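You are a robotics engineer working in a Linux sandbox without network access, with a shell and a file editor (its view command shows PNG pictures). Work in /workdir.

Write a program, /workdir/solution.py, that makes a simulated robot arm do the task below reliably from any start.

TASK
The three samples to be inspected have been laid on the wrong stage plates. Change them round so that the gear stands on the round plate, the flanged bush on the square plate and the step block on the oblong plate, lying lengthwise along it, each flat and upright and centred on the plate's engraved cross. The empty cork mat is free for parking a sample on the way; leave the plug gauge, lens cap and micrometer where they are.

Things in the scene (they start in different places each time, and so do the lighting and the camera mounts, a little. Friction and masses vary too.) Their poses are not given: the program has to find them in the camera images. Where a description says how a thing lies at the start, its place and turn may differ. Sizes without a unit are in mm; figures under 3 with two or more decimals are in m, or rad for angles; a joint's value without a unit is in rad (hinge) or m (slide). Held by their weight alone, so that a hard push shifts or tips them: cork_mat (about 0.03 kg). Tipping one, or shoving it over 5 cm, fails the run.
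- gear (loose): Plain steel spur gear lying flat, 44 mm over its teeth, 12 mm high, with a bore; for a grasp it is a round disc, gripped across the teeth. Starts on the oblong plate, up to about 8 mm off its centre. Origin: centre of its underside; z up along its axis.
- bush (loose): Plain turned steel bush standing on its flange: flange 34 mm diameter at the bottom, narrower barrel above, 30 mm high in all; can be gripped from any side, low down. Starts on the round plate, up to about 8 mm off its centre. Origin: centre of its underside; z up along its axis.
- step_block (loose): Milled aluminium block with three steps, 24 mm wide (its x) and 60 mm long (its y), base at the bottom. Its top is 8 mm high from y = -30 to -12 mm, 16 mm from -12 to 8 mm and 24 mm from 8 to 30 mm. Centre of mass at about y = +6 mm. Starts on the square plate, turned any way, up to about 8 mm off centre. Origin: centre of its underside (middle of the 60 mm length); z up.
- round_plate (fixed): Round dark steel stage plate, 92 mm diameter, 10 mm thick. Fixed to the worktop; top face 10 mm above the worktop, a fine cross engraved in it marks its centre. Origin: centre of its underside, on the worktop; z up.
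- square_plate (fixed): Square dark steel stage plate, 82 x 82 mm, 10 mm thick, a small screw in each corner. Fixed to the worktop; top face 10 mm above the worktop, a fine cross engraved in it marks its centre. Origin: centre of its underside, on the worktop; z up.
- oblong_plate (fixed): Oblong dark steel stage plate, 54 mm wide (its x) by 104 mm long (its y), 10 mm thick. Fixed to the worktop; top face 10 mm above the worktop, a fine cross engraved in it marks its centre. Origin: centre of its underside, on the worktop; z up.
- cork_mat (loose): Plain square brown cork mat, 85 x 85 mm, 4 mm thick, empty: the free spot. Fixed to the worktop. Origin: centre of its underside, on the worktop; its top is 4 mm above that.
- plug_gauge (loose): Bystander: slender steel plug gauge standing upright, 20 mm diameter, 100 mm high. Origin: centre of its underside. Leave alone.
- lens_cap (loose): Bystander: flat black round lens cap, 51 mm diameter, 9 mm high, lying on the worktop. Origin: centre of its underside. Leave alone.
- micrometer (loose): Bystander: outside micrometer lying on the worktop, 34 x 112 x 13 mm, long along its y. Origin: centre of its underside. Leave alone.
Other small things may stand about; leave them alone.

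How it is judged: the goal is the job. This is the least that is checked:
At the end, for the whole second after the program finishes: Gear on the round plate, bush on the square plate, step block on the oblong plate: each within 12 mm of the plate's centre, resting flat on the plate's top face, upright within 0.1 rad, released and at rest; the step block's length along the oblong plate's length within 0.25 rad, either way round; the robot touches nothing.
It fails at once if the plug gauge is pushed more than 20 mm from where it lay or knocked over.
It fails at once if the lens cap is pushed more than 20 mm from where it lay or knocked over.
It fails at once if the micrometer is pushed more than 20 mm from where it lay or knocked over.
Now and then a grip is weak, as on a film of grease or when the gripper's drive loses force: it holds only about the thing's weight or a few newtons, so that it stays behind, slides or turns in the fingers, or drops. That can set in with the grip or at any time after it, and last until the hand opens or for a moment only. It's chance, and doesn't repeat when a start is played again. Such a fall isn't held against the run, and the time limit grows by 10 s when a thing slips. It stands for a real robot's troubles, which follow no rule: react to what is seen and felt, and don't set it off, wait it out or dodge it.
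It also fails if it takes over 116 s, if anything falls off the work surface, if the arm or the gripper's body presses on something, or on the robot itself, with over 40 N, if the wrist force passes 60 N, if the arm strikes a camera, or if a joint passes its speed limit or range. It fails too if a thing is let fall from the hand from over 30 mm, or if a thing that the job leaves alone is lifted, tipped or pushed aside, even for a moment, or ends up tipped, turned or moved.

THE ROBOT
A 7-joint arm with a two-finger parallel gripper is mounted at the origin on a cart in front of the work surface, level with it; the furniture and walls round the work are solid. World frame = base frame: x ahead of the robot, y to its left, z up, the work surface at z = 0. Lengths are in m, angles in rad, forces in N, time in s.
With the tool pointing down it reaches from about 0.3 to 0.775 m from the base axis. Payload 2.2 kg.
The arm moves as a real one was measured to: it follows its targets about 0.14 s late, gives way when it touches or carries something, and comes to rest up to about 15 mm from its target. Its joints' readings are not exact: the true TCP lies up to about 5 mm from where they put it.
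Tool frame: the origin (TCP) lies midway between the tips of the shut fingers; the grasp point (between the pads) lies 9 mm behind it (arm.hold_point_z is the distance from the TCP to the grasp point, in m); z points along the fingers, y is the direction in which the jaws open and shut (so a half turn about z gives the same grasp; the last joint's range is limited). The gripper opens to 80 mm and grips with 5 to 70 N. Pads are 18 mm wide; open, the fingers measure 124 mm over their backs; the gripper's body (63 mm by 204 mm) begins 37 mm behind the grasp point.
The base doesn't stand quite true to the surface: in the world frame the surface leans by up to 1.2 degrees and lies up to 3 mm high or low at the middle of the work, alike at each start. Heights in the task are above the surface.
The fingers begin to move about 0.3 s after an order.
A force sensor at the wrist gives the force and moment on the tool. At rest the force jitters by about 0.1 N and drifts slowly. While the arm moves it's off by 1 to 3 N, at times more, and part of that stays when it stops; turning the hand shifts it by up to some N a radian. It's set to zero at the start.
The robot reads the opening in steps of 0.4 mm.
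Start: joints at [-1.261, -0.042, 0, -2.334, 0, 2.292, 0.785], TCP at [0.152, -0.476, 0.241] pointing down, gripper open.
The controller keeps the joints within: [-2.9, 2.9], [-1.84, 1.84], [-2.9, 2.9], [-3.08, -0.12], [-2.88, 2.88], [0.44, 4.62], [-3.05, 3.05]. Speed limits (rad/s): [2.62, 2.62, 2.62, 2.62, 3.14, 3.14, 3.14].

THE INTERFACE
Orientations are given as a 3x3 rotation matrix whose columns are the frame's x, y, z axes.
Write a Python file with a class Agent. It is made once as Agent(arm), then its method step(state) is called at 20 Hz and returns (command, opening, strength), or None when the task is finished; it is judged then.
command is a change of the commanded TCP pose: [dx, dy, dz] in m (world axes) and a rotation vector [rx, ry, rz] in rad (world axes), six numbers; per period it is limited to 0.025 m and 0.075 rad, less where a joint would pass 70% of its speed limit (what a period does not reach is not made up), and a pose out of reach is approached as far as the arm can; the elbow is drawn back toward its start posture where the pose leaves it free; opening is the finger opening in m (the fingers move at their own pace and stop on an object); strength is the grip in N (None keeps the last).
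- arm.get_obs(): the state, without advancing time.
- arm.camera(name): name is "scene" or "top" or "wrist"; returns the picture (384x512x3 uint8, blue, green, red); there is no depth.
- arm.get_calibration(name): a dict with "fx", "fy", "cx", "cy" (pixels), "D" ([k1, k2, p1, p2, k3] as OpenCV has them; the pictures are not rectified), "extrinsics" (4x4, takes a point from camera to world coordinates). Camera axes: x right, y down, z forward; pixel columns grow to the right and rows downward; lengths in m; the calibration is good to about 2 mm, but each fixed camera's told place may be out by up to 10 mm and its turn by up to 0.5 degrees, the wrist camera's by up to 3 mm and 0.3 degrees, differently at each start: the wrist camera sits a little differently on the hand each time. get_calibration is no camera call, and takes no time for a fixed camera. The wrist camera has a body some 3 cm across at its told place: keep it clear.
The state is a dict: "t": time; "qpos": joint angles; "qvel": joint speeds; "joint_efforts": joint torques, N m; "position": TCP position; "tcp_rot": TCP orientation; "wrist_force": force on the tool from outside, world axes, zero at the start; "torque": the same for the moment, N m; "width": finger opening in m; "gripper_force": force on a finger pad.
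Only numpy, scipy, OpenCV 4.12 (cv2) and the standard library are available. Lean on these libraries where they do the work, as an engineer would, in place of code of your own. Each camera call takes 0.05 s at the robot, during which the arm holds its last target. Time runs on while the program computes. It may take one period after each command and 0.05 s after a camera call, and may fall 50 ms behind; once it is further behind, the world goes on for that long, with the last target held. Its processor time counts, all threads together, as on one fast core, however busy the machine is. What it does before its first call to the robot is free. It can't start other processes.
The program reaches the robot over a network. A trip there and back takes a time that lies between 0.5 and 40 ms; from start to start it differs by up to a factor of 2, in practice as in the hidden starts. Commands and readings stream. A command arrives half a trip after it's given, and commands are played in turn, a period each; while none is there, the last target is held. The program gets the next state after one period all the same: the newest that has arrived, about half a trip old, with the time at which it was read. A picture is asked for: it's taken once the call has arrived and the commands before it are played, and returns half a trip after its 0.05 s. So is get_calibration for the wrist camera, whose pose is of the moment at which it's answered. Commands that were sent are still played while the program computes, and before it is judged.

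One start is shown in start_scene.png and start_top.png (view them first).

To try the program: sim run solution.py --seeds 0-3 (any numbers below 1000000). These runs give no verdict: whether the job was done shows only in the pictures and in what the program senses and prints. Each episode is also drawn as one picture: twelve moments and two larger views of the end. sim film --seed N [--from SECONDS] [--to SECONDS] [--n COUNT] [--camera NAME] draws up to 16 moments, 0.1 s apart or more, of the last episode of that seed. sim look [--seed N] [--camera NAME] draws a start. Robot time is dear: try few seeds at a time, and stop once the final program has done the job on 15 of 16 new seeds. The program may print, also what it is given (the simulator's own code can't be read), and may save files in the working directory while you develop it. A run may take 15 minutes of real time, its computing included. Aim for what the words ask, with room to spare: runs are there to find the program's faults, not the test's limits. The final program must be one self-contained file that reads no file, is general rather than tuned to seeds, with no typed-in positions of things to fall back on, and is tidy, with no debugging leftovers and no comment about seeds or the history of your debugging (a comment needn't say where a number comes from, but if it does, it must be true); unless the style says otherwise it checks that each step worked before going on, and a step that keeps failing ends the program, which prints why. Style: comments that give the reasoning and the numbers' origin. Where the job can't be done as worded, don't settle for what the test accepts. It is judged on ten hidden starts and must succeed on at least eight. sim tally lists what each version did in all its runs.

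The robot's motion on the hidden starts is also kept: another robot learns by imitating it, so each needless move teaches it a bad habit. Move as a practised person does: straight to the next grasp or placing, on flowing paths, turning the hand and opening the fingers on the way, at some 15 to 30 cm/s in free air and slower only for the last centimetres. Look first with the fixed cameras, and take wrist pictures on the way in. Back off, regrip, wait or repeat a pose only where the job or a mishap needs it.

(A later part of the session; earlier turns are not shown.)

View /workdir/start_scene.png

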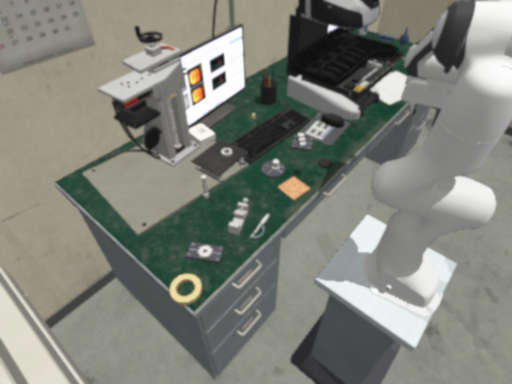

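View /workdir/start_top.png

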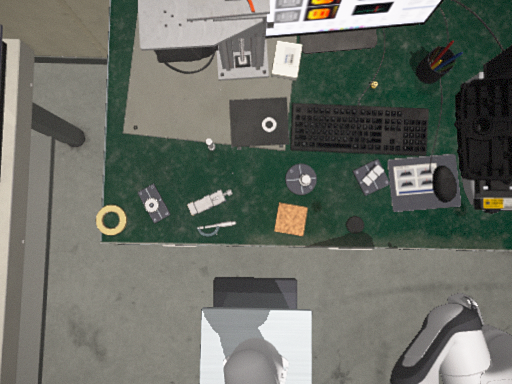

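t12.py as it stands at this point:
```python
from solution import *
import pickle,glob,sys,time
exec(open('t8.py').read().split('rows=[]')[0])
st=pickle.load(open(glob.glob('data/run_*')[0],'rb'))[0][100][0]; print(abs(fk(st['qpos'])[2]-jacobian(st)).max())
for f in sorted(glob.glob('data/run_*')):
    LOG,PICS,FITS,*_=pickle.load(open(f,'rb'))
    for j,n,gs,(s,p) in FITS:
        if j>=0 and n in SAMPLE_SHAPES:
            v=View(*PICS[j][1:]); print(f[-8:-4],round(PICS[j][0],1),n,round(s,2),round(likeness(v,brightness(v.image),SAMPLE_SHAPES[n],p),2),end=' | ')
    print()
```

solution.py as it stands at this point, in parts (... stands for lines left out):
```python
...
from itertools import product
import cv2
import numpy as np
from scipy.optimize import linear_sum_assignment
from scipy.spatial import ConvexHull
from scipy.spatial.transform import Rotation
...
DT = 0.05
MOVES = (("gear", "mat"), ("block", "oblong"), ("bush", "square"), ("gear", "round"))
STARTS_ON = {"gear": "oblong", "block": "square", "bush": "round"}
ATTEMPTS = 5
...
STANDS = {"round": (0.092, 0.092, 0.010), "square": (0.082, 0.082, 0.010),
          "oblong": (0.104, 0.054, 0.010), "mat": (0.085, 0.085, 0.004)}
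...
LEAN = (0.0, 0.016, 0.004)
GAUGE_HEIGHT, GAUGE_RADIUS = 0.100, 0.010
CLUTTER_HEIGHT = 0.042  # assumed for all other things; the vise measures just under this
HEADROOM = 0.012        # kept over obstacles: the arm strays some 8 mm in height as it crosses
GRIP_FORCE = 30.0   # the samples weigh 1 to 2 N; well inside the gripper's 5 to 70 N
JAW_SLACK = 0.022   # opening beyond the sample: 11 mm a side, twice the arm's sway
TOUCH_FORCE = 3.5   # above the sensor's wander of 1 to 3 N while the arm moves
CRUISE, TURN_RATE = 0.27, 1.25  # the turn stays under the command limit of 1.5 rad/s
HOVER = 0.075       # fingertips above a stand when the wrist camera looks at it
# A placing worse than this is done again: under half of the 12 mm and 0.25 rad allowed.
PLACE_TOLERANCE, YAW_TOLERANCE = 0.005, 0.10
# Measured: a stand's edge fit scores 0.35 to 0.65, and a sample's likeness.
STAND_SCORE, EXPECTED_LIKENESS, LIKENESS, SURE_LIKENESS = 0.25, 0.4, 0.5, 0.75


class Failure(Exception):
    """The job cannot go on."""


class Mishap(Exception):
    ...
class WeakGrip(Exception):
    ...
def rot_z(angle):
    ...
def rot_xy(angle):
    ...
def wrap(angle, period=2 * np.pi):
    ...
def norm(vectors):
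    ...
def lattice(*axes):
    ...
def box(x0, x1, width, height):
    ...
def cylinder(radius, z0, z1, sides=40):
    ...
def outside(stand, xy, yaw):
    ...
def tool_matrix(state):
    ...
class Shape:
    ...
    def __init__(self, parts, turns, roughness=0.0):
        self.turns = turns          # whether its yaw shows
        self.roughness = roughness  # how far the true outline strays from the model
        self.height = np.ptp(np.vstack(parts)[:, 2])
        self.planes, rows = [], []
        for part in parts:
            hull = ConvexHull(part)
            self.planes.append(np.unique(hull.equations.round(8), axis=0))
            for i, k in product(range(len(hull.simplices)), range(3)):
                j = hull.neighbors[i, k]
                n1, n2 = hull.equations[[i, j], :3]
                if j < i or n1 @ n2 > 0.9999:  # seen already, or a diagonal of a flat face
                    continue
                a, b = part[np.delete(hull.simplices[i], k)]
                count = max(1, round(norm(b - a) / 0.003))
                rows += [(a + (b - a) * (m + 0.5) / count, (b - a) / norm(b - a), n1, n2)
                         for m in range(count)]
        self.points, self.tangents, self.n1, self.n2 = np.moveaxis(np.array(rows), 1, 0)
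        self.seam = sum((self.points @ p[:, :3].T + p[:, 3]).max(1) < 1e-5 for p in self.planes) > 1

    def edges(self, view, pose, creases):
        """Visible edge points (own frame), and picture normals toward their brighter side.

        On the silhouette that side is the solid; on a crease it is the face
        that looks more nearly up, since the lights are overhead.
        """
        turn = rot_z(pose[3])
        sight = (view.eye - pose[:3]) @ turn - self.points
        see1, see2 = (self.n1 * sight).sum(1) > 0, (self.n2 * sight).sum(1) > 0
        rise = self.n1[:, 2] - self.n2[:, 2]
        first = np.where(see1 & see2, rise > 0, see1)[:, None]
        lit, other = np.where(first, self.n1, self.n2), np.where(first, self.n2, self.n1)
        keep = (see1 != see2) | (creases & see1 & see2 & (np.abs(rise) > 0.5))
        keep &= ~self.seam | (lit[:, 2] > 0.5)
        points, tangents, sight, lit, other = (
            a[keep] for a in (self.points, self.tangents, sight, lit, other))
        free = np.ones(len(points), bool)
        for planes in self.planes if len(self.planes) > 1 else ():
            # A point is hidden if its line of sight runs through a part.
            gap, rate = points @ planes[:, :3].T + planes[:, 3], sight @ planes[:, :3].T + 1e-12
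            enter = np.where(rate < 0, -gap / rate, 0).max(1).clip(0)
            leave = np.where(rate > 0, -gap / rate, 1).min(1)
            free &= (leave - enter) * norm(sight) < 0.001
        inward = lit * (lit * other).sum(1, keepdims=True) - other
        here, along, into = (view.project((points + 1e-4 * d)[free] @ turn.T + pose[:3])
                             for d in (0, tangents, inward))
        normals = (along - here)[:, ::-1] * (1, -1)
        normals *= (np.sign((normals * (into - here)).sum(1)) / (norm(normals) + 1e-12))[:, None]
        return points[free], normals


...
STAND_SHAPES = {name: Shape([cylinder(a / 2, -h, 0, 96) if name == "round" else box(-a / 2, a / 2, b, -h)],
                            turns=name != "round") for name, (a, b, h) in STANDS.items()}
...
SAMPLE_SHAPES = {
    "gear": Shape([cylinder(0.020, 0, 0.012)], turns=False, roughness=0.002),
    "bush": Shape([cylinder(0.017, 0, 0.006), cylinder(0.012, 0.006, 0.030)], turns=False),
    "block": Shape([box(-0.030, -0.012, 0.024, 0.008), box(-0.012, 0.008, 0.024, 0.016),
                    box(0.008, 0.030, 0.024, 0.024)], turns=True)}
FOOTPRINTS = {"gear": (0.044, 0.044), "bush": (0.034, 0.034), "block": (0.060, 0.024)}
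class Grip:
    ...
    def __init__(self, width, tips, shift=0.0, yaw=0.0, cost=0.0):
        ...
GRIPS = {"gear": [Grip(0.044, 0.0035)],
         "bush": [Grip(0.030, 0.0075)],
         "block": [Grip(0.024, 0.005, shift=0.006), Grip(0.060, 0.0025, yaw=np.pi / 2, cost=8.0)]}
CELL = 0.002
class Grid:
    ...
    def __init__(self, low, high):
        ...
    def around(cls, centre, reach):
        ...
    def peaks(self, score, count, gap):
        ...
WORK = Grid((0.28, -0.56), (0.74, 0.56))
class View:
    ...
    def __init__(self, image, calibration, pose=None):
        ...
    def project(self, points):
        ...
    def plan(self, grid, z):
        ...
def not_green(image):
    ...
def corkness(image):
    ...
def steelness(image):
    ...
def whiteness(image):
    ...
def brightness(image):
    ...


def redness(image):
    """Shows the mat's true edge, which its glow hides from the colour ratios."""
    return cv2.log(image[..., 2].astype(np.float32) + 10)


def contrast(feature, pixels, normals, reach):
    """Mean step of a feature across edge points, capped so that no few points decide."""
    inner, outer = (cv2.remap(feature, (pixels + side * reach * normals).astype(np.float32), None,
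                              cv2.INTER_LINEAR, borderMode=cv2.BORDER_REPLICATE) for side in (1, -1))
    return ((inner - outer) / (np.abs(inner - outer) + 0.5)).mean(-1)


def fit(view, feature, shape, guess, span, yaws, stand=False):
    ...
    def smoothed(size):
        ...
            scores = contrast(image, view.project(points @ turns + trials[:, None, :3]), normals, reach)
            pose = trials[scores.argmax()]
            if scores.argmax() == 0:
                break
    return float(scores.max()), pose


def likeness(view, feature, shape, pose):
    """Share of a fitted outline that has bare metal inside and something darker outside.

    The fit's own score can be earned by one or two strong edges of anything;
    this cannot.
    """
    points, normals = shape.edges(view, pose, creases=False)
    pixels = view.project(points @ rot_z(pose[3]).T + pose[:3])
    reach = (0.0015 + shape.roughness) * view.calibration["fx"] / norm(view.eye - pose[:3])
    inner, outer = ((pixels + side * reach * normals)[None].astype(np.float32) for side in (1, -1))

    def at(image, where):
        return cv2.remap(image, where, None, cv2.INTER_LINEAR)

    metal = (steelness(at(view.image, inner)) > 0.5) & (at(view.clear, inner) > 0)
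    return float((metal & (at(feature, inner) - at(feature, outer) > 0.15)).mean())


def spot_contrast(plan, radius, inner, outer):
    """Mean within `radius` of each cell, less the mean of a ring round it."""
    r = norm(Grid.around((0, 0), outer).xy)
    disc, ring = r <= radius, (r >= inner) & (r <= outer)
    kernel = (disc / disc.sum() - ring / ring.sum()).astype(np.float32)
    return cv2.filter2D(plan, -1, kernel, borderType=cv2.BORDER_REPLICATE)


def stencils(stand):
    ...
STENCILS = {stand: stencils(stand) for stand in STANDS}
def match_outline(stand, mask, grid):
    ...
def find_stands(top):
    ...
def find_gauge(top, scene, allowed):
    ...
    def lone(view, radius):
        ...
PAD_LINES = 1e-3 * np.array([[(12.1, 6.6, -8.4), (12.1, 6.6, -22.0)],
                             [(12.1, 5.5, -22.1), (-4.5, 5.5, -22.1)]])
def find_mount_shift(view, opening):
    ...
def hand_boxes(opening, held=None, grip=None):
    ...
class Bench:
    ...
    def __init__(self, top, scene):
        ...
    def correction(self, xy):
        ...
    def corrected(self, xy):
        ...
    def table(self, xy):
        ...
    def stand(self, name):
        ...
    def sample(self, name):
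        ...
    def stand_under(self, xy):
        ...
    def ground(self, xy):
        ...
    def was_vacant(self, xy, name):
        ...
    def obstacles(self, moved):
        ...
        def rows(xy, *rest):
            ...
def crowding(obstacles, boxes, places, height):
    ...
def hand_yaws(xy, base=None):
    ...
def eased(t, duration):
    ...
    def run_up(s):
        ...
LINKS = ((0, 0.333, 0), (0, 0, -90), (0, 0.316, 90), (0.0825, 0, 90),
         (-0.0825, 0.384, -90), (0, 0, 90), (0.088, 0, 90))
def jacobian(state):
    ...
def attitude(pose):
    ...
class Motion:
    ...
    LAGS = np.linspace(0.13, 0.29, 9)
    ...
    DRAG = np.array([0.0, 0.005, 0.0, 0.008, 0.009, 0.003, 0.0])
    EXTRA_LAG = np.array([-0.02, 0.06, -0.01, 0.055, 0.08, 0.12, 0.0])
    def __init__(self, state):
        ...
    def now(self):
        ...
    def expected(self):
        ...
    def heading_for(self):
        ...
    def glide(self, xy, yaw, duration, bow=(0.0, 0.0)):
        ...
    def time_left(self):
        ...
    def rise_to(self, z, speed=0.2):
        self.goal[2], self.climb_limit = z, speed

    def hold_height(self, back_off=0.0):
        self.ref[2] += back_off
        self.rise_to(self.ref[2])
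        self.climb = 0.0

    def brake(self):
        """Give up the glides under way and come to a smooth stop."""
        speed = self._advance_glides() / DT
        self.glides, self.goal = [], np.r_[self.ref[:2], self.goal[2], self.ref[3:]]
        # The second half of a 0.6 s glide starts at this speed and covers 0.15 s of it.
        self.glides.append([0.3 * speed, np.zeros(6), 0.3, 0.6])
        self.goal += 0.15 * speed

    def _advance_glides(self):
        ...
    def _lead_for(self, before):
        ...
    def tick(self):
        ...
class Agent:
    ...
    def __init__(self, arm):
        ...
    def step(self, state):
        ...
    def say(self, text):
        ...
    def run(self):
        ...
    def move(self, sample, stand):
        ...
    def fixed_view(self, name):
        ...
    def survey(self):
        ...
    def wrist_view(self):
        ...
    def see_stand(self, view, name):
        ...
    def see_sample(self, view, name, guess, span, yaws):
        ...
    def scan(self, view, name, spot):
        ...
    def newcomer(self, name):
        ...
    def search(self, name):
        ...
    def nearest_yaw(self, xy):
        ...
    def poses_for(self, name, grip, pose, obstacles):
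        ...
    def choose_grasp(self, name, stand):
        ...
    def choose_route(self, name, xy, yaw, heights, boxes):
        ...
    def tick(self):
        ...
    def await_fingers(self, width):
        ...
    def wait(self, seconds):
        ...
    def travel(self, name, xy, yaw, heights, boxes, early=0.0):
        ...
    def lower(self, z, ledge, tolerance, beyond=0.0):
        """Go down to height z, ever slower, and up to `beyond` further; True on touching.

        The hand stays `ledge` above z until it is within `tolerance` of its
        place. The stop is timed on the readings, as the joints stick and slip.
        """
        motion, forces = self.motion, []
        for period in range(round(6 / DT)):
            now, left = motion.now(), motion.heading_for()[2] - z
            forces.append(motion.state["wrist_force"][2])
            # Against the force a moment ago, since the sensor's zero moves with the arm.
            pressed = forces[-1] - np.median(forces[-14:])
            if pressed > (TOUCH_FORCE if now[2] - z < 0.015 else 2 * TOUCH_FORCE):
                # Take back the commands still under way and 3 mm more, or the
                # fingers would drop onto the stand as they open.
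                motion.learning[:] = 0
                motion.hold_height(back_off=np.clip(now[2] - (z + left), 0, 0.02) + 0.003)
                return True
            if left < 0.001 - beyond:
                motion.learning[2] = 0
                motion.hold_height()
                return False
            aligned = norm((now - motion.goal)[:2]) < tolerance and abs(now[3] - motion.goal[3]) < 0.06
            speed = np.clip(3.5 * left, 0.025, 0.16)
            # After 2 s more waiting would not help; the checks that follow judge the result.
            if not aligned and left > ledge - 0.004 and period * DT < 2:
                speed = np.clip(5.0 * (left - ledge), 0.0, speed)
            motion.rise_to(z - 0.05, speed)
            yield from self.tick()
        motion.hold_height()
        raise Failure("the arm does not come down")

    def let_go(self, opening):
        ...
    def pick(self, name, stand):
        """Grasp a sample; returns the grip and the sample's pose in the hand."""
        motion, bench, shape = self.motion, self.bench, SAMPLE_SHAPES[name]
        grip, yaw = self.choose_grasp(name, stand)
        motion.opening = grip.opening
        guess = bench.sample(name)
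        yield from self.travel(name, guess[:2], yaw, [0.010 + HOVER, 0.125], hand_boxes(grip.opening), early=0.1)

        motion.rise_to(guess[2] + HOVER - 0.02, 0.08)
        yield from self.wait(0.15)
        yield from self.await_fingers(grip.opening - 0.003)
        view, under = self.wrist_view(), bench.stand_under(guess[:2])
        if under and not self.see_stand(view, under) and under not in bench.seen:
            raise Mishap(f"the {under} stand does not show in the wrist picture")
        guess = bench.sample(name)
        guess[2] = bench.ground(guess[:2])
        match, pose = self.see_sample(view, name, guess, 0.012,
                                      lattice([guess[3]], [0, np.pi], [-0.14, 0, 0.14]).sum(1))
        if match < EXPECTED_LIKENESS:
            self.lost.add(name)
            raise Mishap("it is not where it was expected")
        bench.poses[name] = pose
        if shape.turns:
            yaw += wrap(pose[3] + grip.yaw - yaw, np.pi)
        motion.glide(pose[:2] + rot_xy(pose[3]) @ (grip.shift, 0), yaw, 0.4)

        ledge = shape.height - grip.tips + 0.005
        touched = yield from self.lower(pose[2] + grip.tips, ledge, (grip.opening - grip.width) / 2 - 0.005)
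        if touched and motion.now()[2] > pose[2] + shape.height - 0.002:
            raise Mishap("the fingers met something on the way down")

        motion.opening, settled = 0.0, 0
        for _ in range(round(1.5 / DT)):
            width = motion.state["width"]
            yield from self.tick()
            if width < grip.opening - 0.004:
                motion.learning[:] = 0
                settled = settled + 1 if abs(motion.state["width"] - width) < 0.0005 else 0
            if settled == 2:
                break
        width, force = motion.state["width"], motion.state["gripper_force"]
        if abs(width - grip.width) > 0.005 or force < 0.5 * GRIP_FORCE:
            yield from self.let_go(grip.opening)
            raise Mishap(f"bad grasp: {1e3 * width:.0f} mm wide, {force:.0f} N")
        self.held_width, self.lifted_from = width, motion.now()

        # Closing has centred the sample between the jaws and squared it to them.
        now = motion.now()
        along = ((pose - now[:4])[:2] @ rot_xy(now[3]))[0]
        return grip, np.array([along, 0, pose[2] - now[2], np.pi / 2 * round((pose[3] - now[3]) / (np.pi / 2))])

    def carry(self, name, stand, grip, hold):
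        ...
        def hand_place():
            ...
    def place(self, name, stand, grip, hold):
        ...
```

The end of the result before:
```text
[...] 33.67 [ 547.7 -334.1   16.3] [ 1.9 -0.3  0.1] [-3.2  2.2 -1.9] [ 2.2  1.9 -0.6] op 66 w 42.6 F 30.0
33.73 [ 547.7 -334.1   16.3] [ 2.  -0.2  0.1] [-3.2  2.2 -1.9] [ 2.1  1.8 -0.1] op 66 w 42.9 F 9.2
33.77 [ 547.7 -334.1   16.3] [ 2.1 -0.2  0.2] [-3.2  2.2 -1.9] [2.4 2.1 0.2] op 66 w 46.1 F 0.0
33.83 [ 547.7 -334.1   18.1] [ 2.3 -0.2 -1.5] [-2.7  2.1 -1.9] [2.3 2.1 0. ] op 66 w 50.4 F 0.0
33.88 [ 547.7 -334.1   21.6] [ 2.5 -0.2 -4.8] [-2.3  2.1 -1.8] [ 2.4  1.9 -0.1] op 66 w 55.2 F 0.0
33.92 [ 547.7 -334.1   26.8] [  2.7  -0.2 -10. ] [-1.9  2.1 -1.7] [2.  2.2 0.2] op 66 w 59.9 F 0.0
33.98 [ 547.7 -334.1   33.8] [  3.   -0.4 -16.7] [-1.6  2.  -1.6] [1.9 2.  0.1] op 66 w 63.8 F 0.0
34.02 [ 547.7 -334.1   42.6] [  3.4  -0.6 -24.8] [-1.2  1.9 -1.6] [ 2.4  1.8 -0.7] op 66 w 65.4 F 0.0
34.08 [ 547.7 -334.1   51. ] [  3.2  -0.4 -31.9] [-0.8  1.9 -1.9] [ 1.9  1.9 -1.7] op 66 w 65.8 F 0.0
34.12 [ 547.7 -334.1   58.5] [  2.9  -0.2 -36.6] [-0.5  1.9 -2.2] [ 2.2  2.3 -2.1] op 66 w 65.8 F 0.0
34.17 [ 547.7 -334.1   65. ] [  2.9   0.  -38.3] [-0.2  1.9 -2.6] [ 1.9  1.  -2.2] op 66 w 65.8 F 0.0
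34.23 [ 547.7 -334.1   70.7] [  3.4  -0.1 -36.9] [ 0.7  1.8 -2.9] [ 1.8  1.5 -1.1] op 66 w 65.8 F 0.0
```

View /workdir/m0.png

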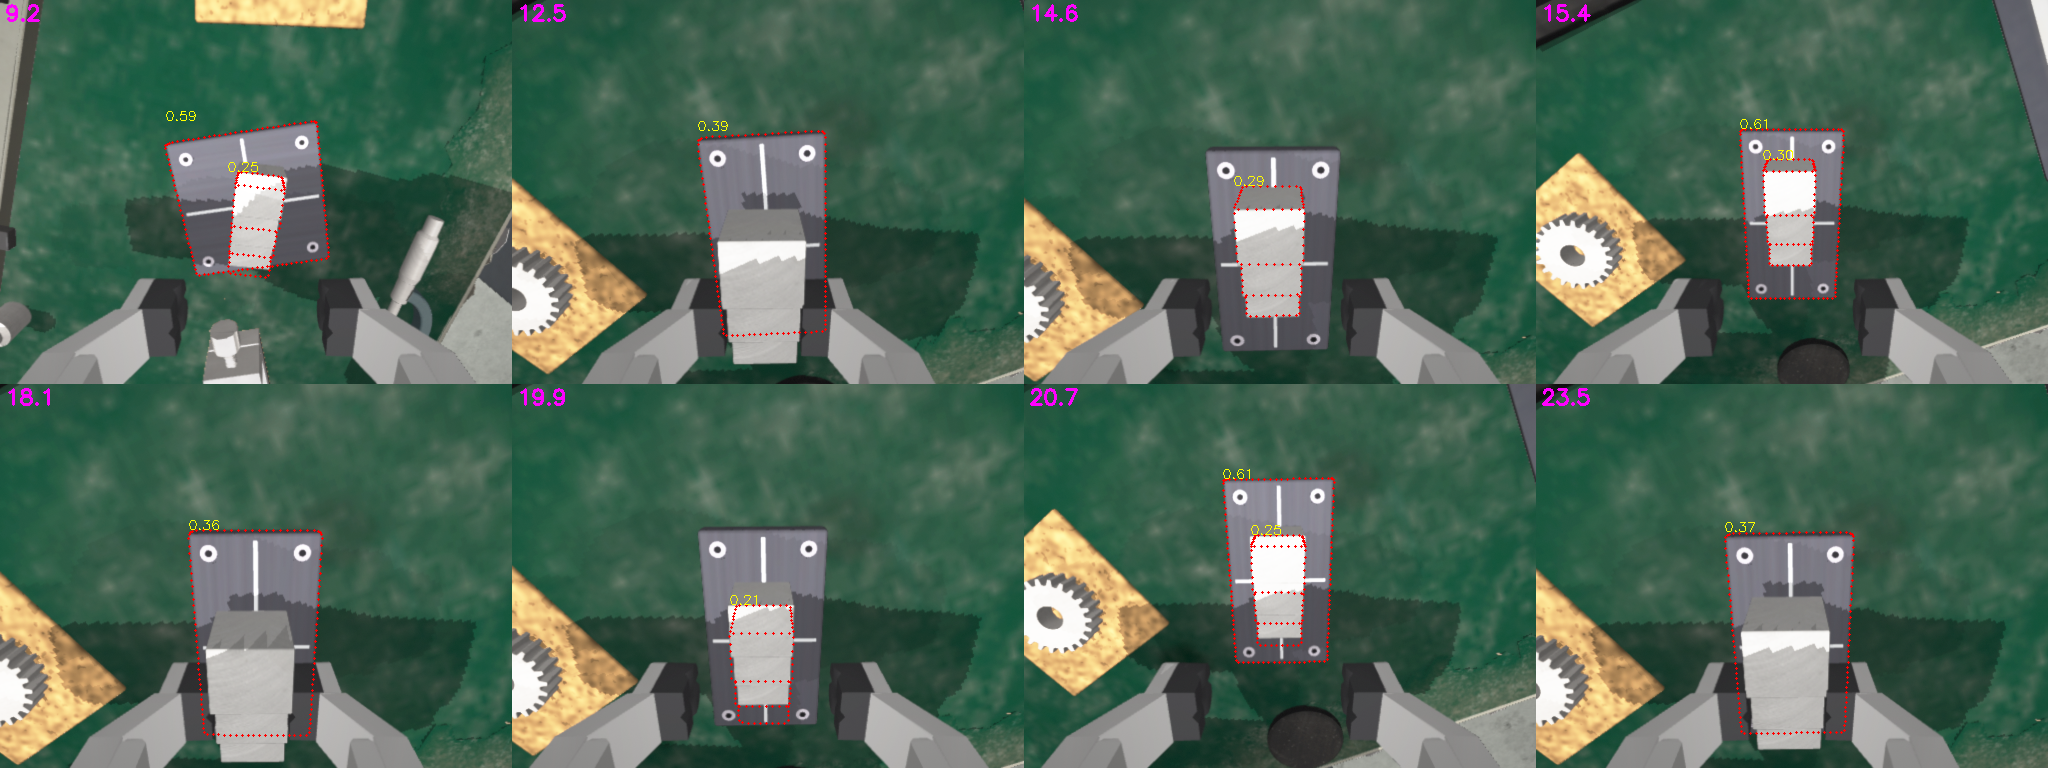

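```bash
cd /workdir; cat > edlib.py <<'E'
s=open('solution.py').read()
def rep(a,b,n=1):
    global s
    assert s.count(a)==n,(a,s.count(a))
    s=s.replace(a,b)
def between(a,b,new):
    global s
    i=s.index(a); j=s.index(b,i); s=s[:i]+new+s[j:]
def save(): open('solution.py','w').write(s)
E
cat > ed2.py <<'E'
exec(open('edlib.py').read())
rep('''        """Visible edge points (own frame), and picture normals toward their brighter side.

        On the silhouette that side is the solid; on a crease it is the face
        that looks more nearly up, since the lights are overhead.
''','''        """Visible edge points (own frame), picture normals, and which points border a wall.

        A normal points to the brighter side. On the silhouette that is the
        solid; on a crease it is the face that looks more nearly up, since the
        lights are overhead. A wall gets little light and may well be darker
        than the ground beside it.
''')
rep("return points[free], normals\n","return points[free], normals, lit[free, 2] < 0.5\n")
between('def contrast(','def likeness','''def contrast(feature, pixels, normals, reach, unsure=False):
    """Mean step of a feature across edge points, capped so that no few points decide.

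    Where the sign of the step is `unsure`, either counts, but for less.
    """
    inner, outer = (cv2.remap(feature, (pixels + side * reach * normals).astype(np.float32), None,
                              cv2.INTER_LINEAR, borderMode=cv2.BORDER_REPLICATE) for side in (1, -1))
    step = (inner - outer) / (np.abs(inner - outer) + 0.5)
    return np.where(unsure, np.maximum(0.6 * step, -0.3 * step), step).mean(-1)


def fit(view, feature, shape, guess, span, yaws, stand=False):
    """Score and pose of a shape within `span` of a guess: a grid search, then hill climbing.

    A stand's height is fitted too, from its apparent size; a sample's is the guess's.
    """
    pixel = norm(view.eye - guess[:3]) / view.calibration["fx"]
    step = max(0.002, span / 8)
    levels = []
    for size, blur in ((step, 0.75 * step), (step / 2, step / 2), (0.0006, 0.0009), (0.0002, 0.0)):
        reach = max(1.0, max(blur, shape.roughness) / pixel)
        levels.append((size, reach, cv2.GaussianBlur(feature, (0, 0), 0.6 * reach)))

    _, reach, image = levels[0]
    side = np.arange(-span, span + step / 2, step)
    shifts = lattice(side, side, [0], [0])
    poses, scores = [], []
    for yaw in yaws:
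        pose = np.r_[guess[:3], yaw]
        points, normals, wall = (a[::2] for a in shape.edges(view, pose, not stand))
        pixels = view.project(points @ rot_z(yaw).T + (pose + shifts)[:, None, :3])
        poses.append(pose + shifts)
        scores.append(contrast(image, pixels, normals, reach, wall & (not stand)))
    poses, scores = np.vstack(poses), np.hstack(scores)

    unit = (0, -1, 1)
    moves = lattice(unit, unit, unit if stand else [0], unit if shape.turns else [0])

    def climb(pose):
        for size, reach, image in levels[1:]:
            points, normals, wall = shape.edges(view, pose, not stand)
            # Height is varied along the line of sight, where it changes only the apparent size.
            sight = (view.eye - pose[:3]) / (view.eye[2] - pose[2])
            steps = size * moves @ np.array([[1, 0, 0, 0], [0, 1, 0, 0], [*(3 * sight), 0], [0, 0, 0, 25]])
            for _ in range(4):
                trials = pose + steps
                turns = Rotation.from_euler("z", -trials[:, 3:]).as_matrix()
                pixels = view.project(points @ turns + trials[:, None, :3])
                results = contrast(image, pixels, normals, reach, wall & (not stand))
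                pose = trials[results.argmax()]
                if results.argmax() == 0:
                    break
        return float(results.max()), pose

    # The block's parallel edges give rival peaks, so several distinct ones are climbed.
    found = []
    for _ in range(4 if shape.turns and not stand else 1):
        start = poses[scores.argmax()]
        found.append(climb(start))
        scores[(norm((poses - start)[:, :2]) < 2.2 * step) & (np.abs(wrap(poses[:, 3] - start[3])) < 0.5)] = -1
    return max(found, key=lambda f: f[0])


''')
between('''    """Share of a fitted outline''','def spot_contrast','''    """Share of a fitted outline that is a real edge with bare metal inside.

    The fit's own score can be earned by one or two strong edges of anything;
    this cannot.
    """
    points, normals, wall = shape.edges(view, pose, creases=False)
    pixels = view.project(points @ rot_z(pose[3]).T + pose[:3])
    reach = (0.0015 + shape.roughness) * view.calibration["fx"] / norm(view.eye - pose[:3])
    inner, outer = ((pixels + side * reach * normals)[None].astype(np.float32) for side in (1, -1))

    def at(image, where):
        return cv2.remap(image, where, None, cv2.INTER_LINEAR)

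    metal = (steelness(at(view.image, inner)) > 0.5) & (at(view.clear, inner) > 0)
    step = at(feature, inner) - at(feature, outer)
    return float((metal & (np.where(wall, np.abs(step), step) > 0.12)).mean())


''')
rep('''                motion.learning[2] = 0
                motion.hold_height()
                return False''','''                motion.settle_at(z - beyond)
                return False''')
rep('''    def brake(self):''','''    def settle_at(self, z):
        """Leave the command where it is, and from now on learn the offset toward height z."""
        self.offset[2] += z - self.ref[2]
        self.hold_height(z - self.ref[2])

    def brake(self):''')
rep('''            if width < grip.opening - 0.004:
                motion.learning[:] = 0
                settled =''','''            if motion.state["gripper_force"] > 3:
                motion.learning[:] = 0
            if width < grip.opening - 0.004:
                settled =''')
rep("np.clip(3.5 * left, 0.025, 0.16)","np.clip(3.5 * left, 0.03, 0.16)")
save()
E
python3 ed2.py; sed -i 's/pts,_=sh/pts,_,_=sh/' show.py
cat > t13.py <<'E'
from solution import *
import pickle,glob,sys,time
T=[];name=sys.argv[1]
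for f in sorted(glob.glob('data/run_*'))+sorted(glob.glob('old/run_*')):
    LOG,PICS,FITS,*_=pickle.load(open(f,'rb')); done=set()
    for j,n,gs,(s,p) in FITS:
        if j>=0 and n==name and j not in done and s>0.2 and sum(x[0]==j and x[1]==n for x in FITS)==1:
            done.add(j); v=View(*PICS[j][1:]); sh=SAMPLE_SHAPES[n]; ft=brightness(v.image); t=time.process_time()
            s2,q=fit(v,ft,sh,gs,0.012,lattice([gs[3]],[0,np.pi],[-.14,0,.14]).sum(1) if sh.turns else [0]); t=time.process_time()-t
            s3,q3=fit(v,ft,sh,gs+(0.011,-0.007,0,0),0.024,np.arange(0,6.28,.25) if sh.turns else [0])
            lk=likeness(v,ft,sh,q); print(f[-8:-4],round(PICS[j][0],1),round(s2,2),round(lk,2),np.round((q-p)[:2]*1e3,1),round(wrap(q[3]-p[3]),2),'wide',round(norm((q3-q)[:2])*1e3,1),round(wrap(q[3]-q3[3]),2),round(t,3))
            im=cv2.resize(v.image,None,fx=1.5,fy=1.5); uv=v.project(sh.edges(v,q,True)[0]@rot_z(q[3]).T+q[:3])*1.5+0.25
            for u in uv: cv2.circle(im,tuple(np.round(u).astype(int).tolist()),1,(0,0,255),-1)
            T.append(cv2.getRectSubPix(im,(240,260),tuple(uv.mean(0).tolist())))
T=T[-40:]
while len(T)%8: T.append(T[0]*0)
cv2.imwrite('m0.png',np.vstack([np.hstack(T[i:i+8]) for i in range(0,len(T),8)]))
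E
python3 t13.py bush; python3 t13.py gear; python3 t13.py block
```

View /workdir/m0.png

```text
6784 17.4 0.32 0.87 [0.2 0. ] 0.0 wide 0.1 0.0 0.006
6784 23.8 0.29 0.99 [0.2 0. ] 0.0 wide 0.1 0.0 0.005
8707 18.7 0.26 0.77 [-0.2  0. ] 0.0 wide 0.1 0.0 0.004
8707 25.3 0.24 0.84 [ 0.  -0.2] 0.0 wide 0.1 0.0 0.004
1077 21.0 0.3 0.8 [0.  0.2] 0.0 wide 0.0 0.0 0.004
1077 27.2 0.31 0.97 [0. 0.] 0.0 wide 0.1 0.0 0.004
2590 17.5 0.25 0.89 [0. 0.] 0.0 wide 0.1 0.0 0.005
2590 23.9 0.22 0.84 [0. 0.] -0.75 wide 0.1 0.0 0.005
9884 24.1 0.28 0.87 [0.  0.2] 0.0 wide 0.1 0.0 0.004
9884 29.9 0.27 0.96 [0. 0.] -0.08 wide 0.1 0.0 0.004
6784 3.0 0.36 0.94 [ 0.2 -0.4] 0.0 wide 0.1 0.0 0.006
6784 8.7 0.31 0.9 [ 0.2 -0.6] 0.0 wide 0.2 0.0 0.004
6784 25.0 0.31 0.88 [ 0.2 -0.4] 0.0 wide 0.1 0.0 0.004
6784 32.2 0.35 0.98 [ 0.8 -0.4] 0.0 wide 0.1 0.0 0.004
8707 2.5 0.35 0.9 [0. 0.] 0.0 wide 0.1 0.0 0.005
8707 8.2 0.29 0.9 [ 0.2 -0.2] 0.0 wide 0.1 0.0 0.004
8707 27.2 0.32 1.0 [0. 0.] 0.0 wide 0.1 0.0 0.003
8707 32.3 0.29 0.9 [0. 0.] 0.0 wide 0.1 0.0 0.004
1077 4.1 0.33 0.96 [0.2 0. ] 0.0 wide 0.1 0.0 0.004
1077 10.5 0.33 1.0 [0. 0.] 0.0 wide 0.1 0.0 0.004
1077 28.7 0.34 1.0 [-0.2  0.2] 0.0 wide 0.1 0.0 0.004
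1077 34.3 0.33 0.94 [-0.4 -0.2] 0.0 wide 0.0 0.0 0.004
7259 2.5 0.39 1.0 [ 0.2 -0.4] 0.0 wide 0.1 0.0 0.005
7259 7.8 0.32 0.94 [ 1.  -0.4] 0.0 wide 0.1 0.0 0.004
2590 2.2 0.34 0.94 [-0.2 -0.2] 0.0 wide 0.1 0.0 0.004
2590 7.6 0.24 0.88 [ 1.2 -2. ] -1.28 wide 0.2 0.0 0.004
2590 25.0 0.3 0.94 [ 0.2 -0.2] -1.28 wide 0.1 0.0 0.004
2590 31.8 0.26 0.94 [-0.2  0. ] -1.72 wide 0.3 0.0 0.004
4335 2.2 0.34 1.0 [0.  0.2] 0.0 wide 0.2 0.0 0.004
4335 7.6 0.25 0.94 [-0.2  0.2] 0.46 wide 0.1 0.0 0.004
9884 2.6 0.41 0.98 [0.2 0. ] 0.0 wide 0.1 0.0 0.004
9884 8.3 0.28 0.9 [0. 0.] -0.98 wide 0.1 0.0 0.004
9884 31.2 0.34 0.98 [-0.4  0.4] -0.98 wide 0.1 0.0 0.003
9884 38.5 0.34 0.9 [-0.2  1. ] -0.98 wide 0.1 0.0 0.004
6784 10.2 0.37 0.97 [0.  0.2] -0.01 wide 0.1 -0.0 0.017
6784 15.6 0.3 0.98 [0. 0.] 0.0 wide 0.1 0.0 0.015
8707 10.2 0.29 0.8 [0. 0.] 0.0 wide 0.1 -0.0 0.015
8707 17.5 0.23 0.66 [0. 0.] 0.0 wide 0.1 0.01 0.015
1077 12.2 0.36 0.98 [0. 0.] 0.0 wide 0.1 0.0 0.015
1077 18.1 0.36 0.9 [-0.  0.] 0.0 wide 0.1 0.0 0.015
7259 9.2 0.29 0.69 [ 0.8 -6. ] -0.0 wide 0.0 -0.0 0.016
7259 14.6 0.29 0.54 [0. 0.] 0.0 wide 0.0 0.0 0.015
7259 15.4 0.29 0.57 [0. 0.] 0.0 wide 0.1 -0.0 0.014
7259 19.9 0.28 0.55 [10.4 -4.4] 0.0 wide 0.1 0.0 0.015
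7259 20.7 0.28 0.54 [ 4.4 -2. ] 0.01 wide 0.1 0.01 0.014
7259 25.8 0.28 0.54 [0. 0.] 0.0 wide 0.1 0.0 0.014
7259 26.6 0.29 0.6 [ 0.  -0.2] 0.0 wide 0.1 0.0 0.015
7259 31.3 0.28 0.54 [10.4 -4.4] 0.0 wide 0.1 -0.0 0.015
7259 32.0 0.28 0.52 [ 4.4 -1.8] 0.0 wide 0.1 0.0 0.014
7259 37.1 0.27 0.54 [0. 0.] 0.0 wide 0.1 0.0 0.015
2590 9.2 0.27 0.94 [0. 0.] -0.0 wide 0.1 -0.0 0.017
2590 14.7 0.27 0.91 [0. 0.] 0.0 wide 0.1 0.0 0.016
4335 8.8 0.22 0.7 [-0.2  0.2] 0.0 wide 0.0 0.0 0.016
9884 9.5 0.34 0.97 [0.2 0.2] -0.0 wide 0.1 -0.0 0.016
9884 16.1 0.39 0.99 [0. 0.] 0.0 wide 0.1 -0.0 0.016
9884 21.4 0.29 0.98 [-0.  0.] 0.0 wide 0.0 0.0 0.016
```

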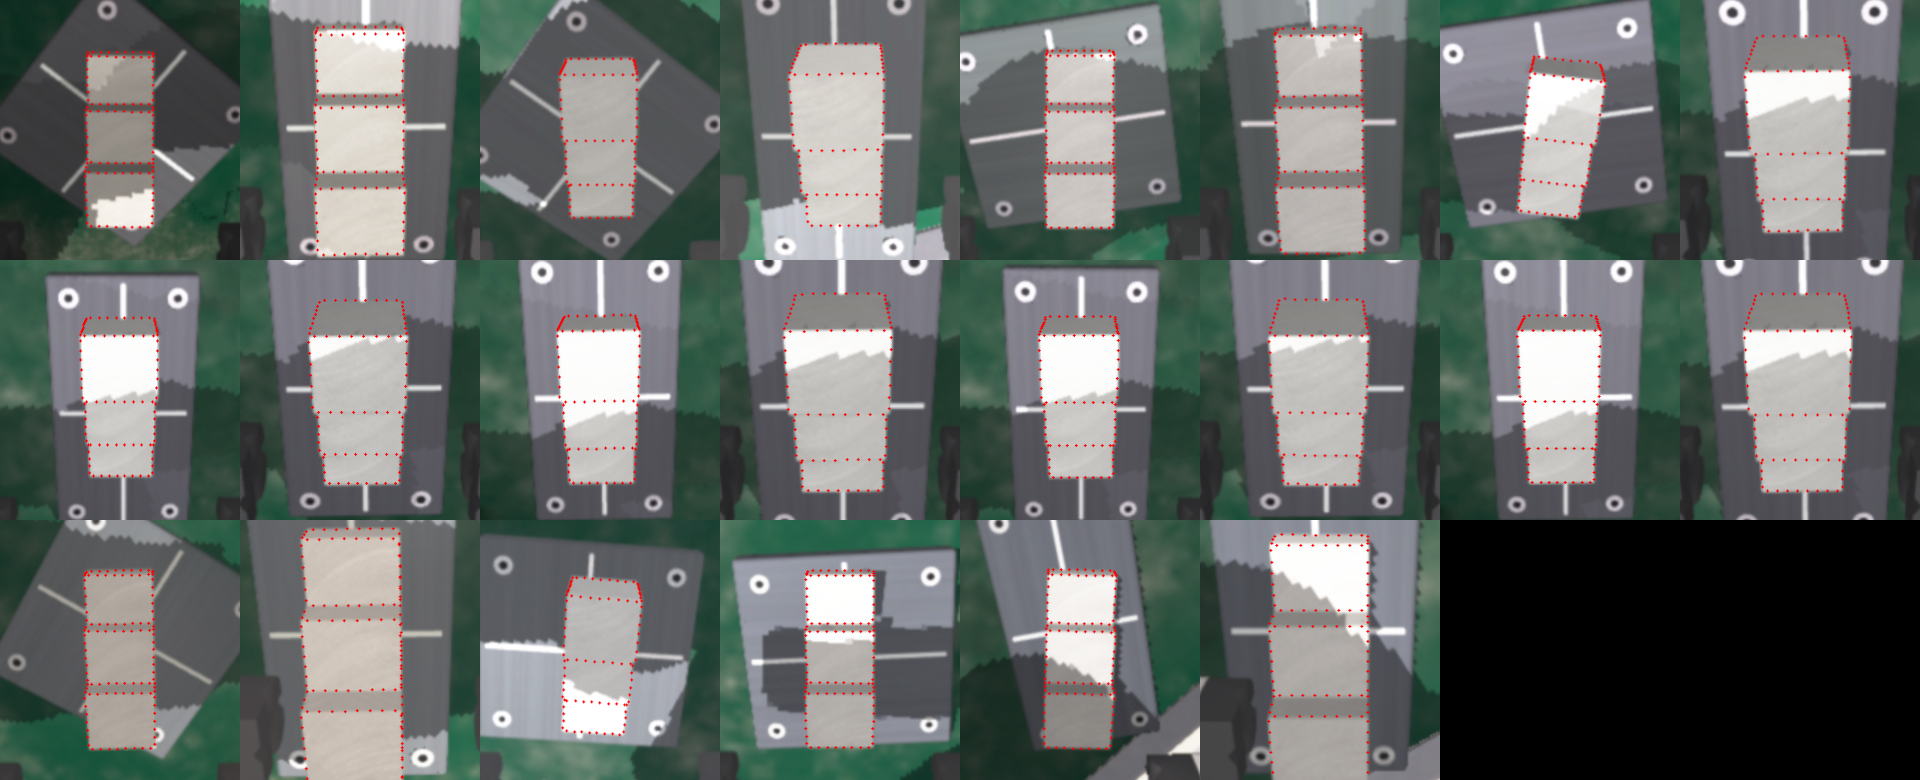

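```bash
cd /workdir; cat > ed3.py <<'E'
exec(open('edlib.py').read())
rep('''        self.turns = turns          # whether''','''        self.parts = parts
        self.turns = turns          # whether''')
between('''    metal = (steelness(at''','def spot_contrast','''    # Where one part hides another there is metal on both sides: that is no outline.
    solid = np.zeros_like(view.clear)
    for part in shape.parts:
        corners = view.project(part @ rot_z(pose[3]).T + pose[:3]).round().astype(np.int32)
        cv2.fillConvexPoly(solid, cv2.convexHull(corners), 1)
    weight = np.where(wall, 0.4, 1.0) * (at(solid, outer) == 0)
    metal = (steelness(at(view.image, inner)) > 0.5) & (at(view.clear, inner) > 0)
    step = at(feature, inner) - at(feature, outer)
    good = metal & (np.where(wall, np.abs(step), step) > 0.12)
    return float((good * weight).sum() / max(weight.sum(), 1))


''')
rep("0.25, 0.4, 0.5, 0.75","0.25, 0.55, 0.65, 0.85")
save()
E
python3 ed3.py; for n in block bush gear; do python3 t13.py $n | awk '{printf "%s ",$4}'; echo; done; mv data/run_* old/;  cat solution.py dbg_tail.py > dbg.py; sim run dbg.py --seeds 6-11 > r.log; grep -vE "fit |route|lowered|see .* (0\.[89]|1\.0)" r.log
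```

```text
0.96 0.98 0.98 0.75 0.98 0.91 0.91 0.82 0.81 0.81 0.81 0.83 0.84 0.81 0.79 0.83 0.91 0.9 0.83 0.97 0.98 0.97 
0.92 0.98 0.94 0.99 0.93 0.95 0.96 0.8 0.92 0.98 
0.95 0.94 0.93 0.97 0.87 0.9 1.0 0.89 0.98 1.0 1.0 0.95 1.0 0.96 0.95 0.93 0.96 0.96 1.0 0.91 0.97 0.9 0.99 0.9 
seed 6: ran (32.17 s, 0.24 s of it while the program computed)
  peaks (forces smoothed over 0.04 s; joint_speed as a share of its limit): {'wrist_N': 11.85, 'joint_speed': 0.51}
  printed:
      4.2 s     hold [-1.   0.  -3.9] w=42.9
      7.7 s  gear set down 1.4 mm from the centre of the mat stand
     10.6 s     hold [-6.5  0.  -7.5] w=23.6
     14.3 s  block set down 1.7 mm from the centre of the oblong stand, 0.005 rad askew
     18.7 s     hold [-0.9  0.  -8. ] w=29.9
     22.9 s  bush set down 1.6 mm from the centre of the square stand
     25.7 s     hold [-0.3  0.  -3.8] w=42.9
     30.4 s  gear set down 1.0 mm from the centre of the round stand
     30.9 s  done: all three samples checked on their plates
    /workdir/data/run_4873223689159.pkl
seed 7: ran (34.27 s, 0.24 s of it while the program computed)
  peaks (forces smoothed over 0.04 s; joint_speed as a share of its limit): {'wrist_N': 15.54, 'joint_speed': 0.3}
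  printed:
      4.3 s     hold [-0.8  0.  -4.3] w=42.9
      8.8 s  gear set down 0.7 mm from the centre of the mat stand
     11.8 s     hold [ 6.7  0.  -5.9] w=23.6
     15.5 s  block set down 2.5 mm from the centre of the oblong stand, 0.012 rad askew
     20.4 s     hold [-0.2  0.  -8. ] w=30.3
     25.3 s  bush set down 1.8 mm from the centre of the square stand
     28.1 s     hold [-0.7  0.  -5.6] w=42.9
     32.4 s  gear set down 3.0 mm from the centre of the round stand
     32.9 s  done: all three samples checked on their plates
    /workdir/data/run_4874331780622.pkl
seed 8: ran (35.6 s, 0.25 s of it while the program computed)
  peaks (forces smoothed over 0.04 s; joint_speed as a share of its limit): {'wrist_N': 9.4, 'joint_speed': 0.42}
  printed:
      4.3 s     hold [-1.   0.  -4.1] w=42.9
            see gear 0.58 d=[ 1.  -1.2  0. ]
     10.1 s  gear set down 3.4 mm from the centre of the mat stand
     14.3 s     hold [-6.8  0.  -6.8] w=23.6
     18.2 s  block set down 3.8 mm from the centre of the oblong stand, 0.008 rad askew
     21.3 s     hold [ 1.   0.  -9.6] w=29.9
     24.8 s  bush set down 4.5 mm from the centre of the square stand
     29.1 s     hold [ 0.5  0.  -4. ] w=42.9
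     33.8 s  gear set down 4.1 mm from the centre of the round stand
     34.3 s  done: all three samples checked on their plates
    /workdir/data/run_4877672186361.pkl
seed 9: ran (36.17 s, 0.25 s of it while the program computed)
  peaks (forces smoothed over 0.04 s; joint_speed as a share of its limit): {'wrist_N': 14.03, 'joint_speed': 0.58}
  printed:
      6.2 s     hold [ 0.1  0.  -2.9] w=42.9
     10.7 s  gear set down 0.7 mm from the centre of the mat stand
     13.6 s     hold [-5.6  0.  -7.5] w=23.6
     18.6 s  block set down 3.5 mm from the centre of the oblong stand, 0.011 rad askew
     23.4 s     hold [ 0.1  0.  -8.5] w=30.3
     26.6 s  bush set down 2.3 mm from the centre of the square stand
     30.1 s     hold [ 0.2  0.  -4.2] w=42.9
     34.3 s  gear set down 2.5 mm from the centre of the round stand
     34.8 s  done: all three samples checked on their plates
    /workdir/data/run_4874329978081.pkl
seed 10: ran (32.96 s, 0.23 s of it while the program computed)
  peaks (forces smoothed over 0.04 s; joint_speed as a share of its limit): {'wrist_N': 10.92, 'joint_speed': 0.52}
  printed:
      4.4 s     hold [-1.   0.  -3.8] w=42.9
      9.7 s  gear set down 2.9 mm from the centre of the mat stand
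     13.5 s     hold [ 6.7  0.  -6.1] w=23.6
     17.5 s  block set down 2.1 mm from the centre of the oblong stand, 0.007 rad askew
     20.2 s     hold [-0.7  0.  -9.5] w=29.9
     23.2 s  bush set down 2.8 mm from the centre of the square stand
     26.6 s     hold [-0.3  0.  -4.4] w=42.9
            see gear 0.71 d=[0.8 0.2 0. ]
     31.1 s  gear set down 3.4 mm from the centre of the round stand
     31.6 s  done: all three samples checked on their plates
    /workdir/data/run_4915662706714.pkl
seed 11: ran (35.96 s, 0.24 s of it while the program computed)
  peaks (forces smoothed over 0.04 s; joint_speed as a share of its limit): {'wrist_N': 10.31, 'joint_speed': 0.48}
  printed:
      4.7 s     hold [-0.3  0.  -4.3] w=42.9
      9.4 s  gear set down 1.6 mm from the centre of the mat stand
     14.2 s     hold [ 4.4  0.  -5.6] w=23.6
     18.4 s  block set down 2.9 mm from the centre of the oblong stand, 0.002 rad askew
     21.2 s     hold [ 0.4  0.  -9.1] w=29.6
     25.2 s  bush set down 2.5 mm from the centre of the square stand
     29.9 s     hold [-0.8  0.  -3.4] w=42.9
     34.1 s  gear set down 1.2 mm from the centre of the round stand
     34.6 s  done: all three samples checked on their plates
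    /workdir/data/run_4930538447664.pkl
seed 6 drawn, picture: /workdir/pics/film_44_6.png
seed 7 drawn, picture: /workdir/pics/film_44_7.png
seed 8 drawn, picture: /workdir/pics/film_44_8.png
seed 9 drawn, picture: /workdir/pics/film_44_9.png
seed 10 drawn, picture: /workdir/pics/film_44_10.png
seed 11 drawn, picture: /workdir/pics/film_44_11.png
6 run
```

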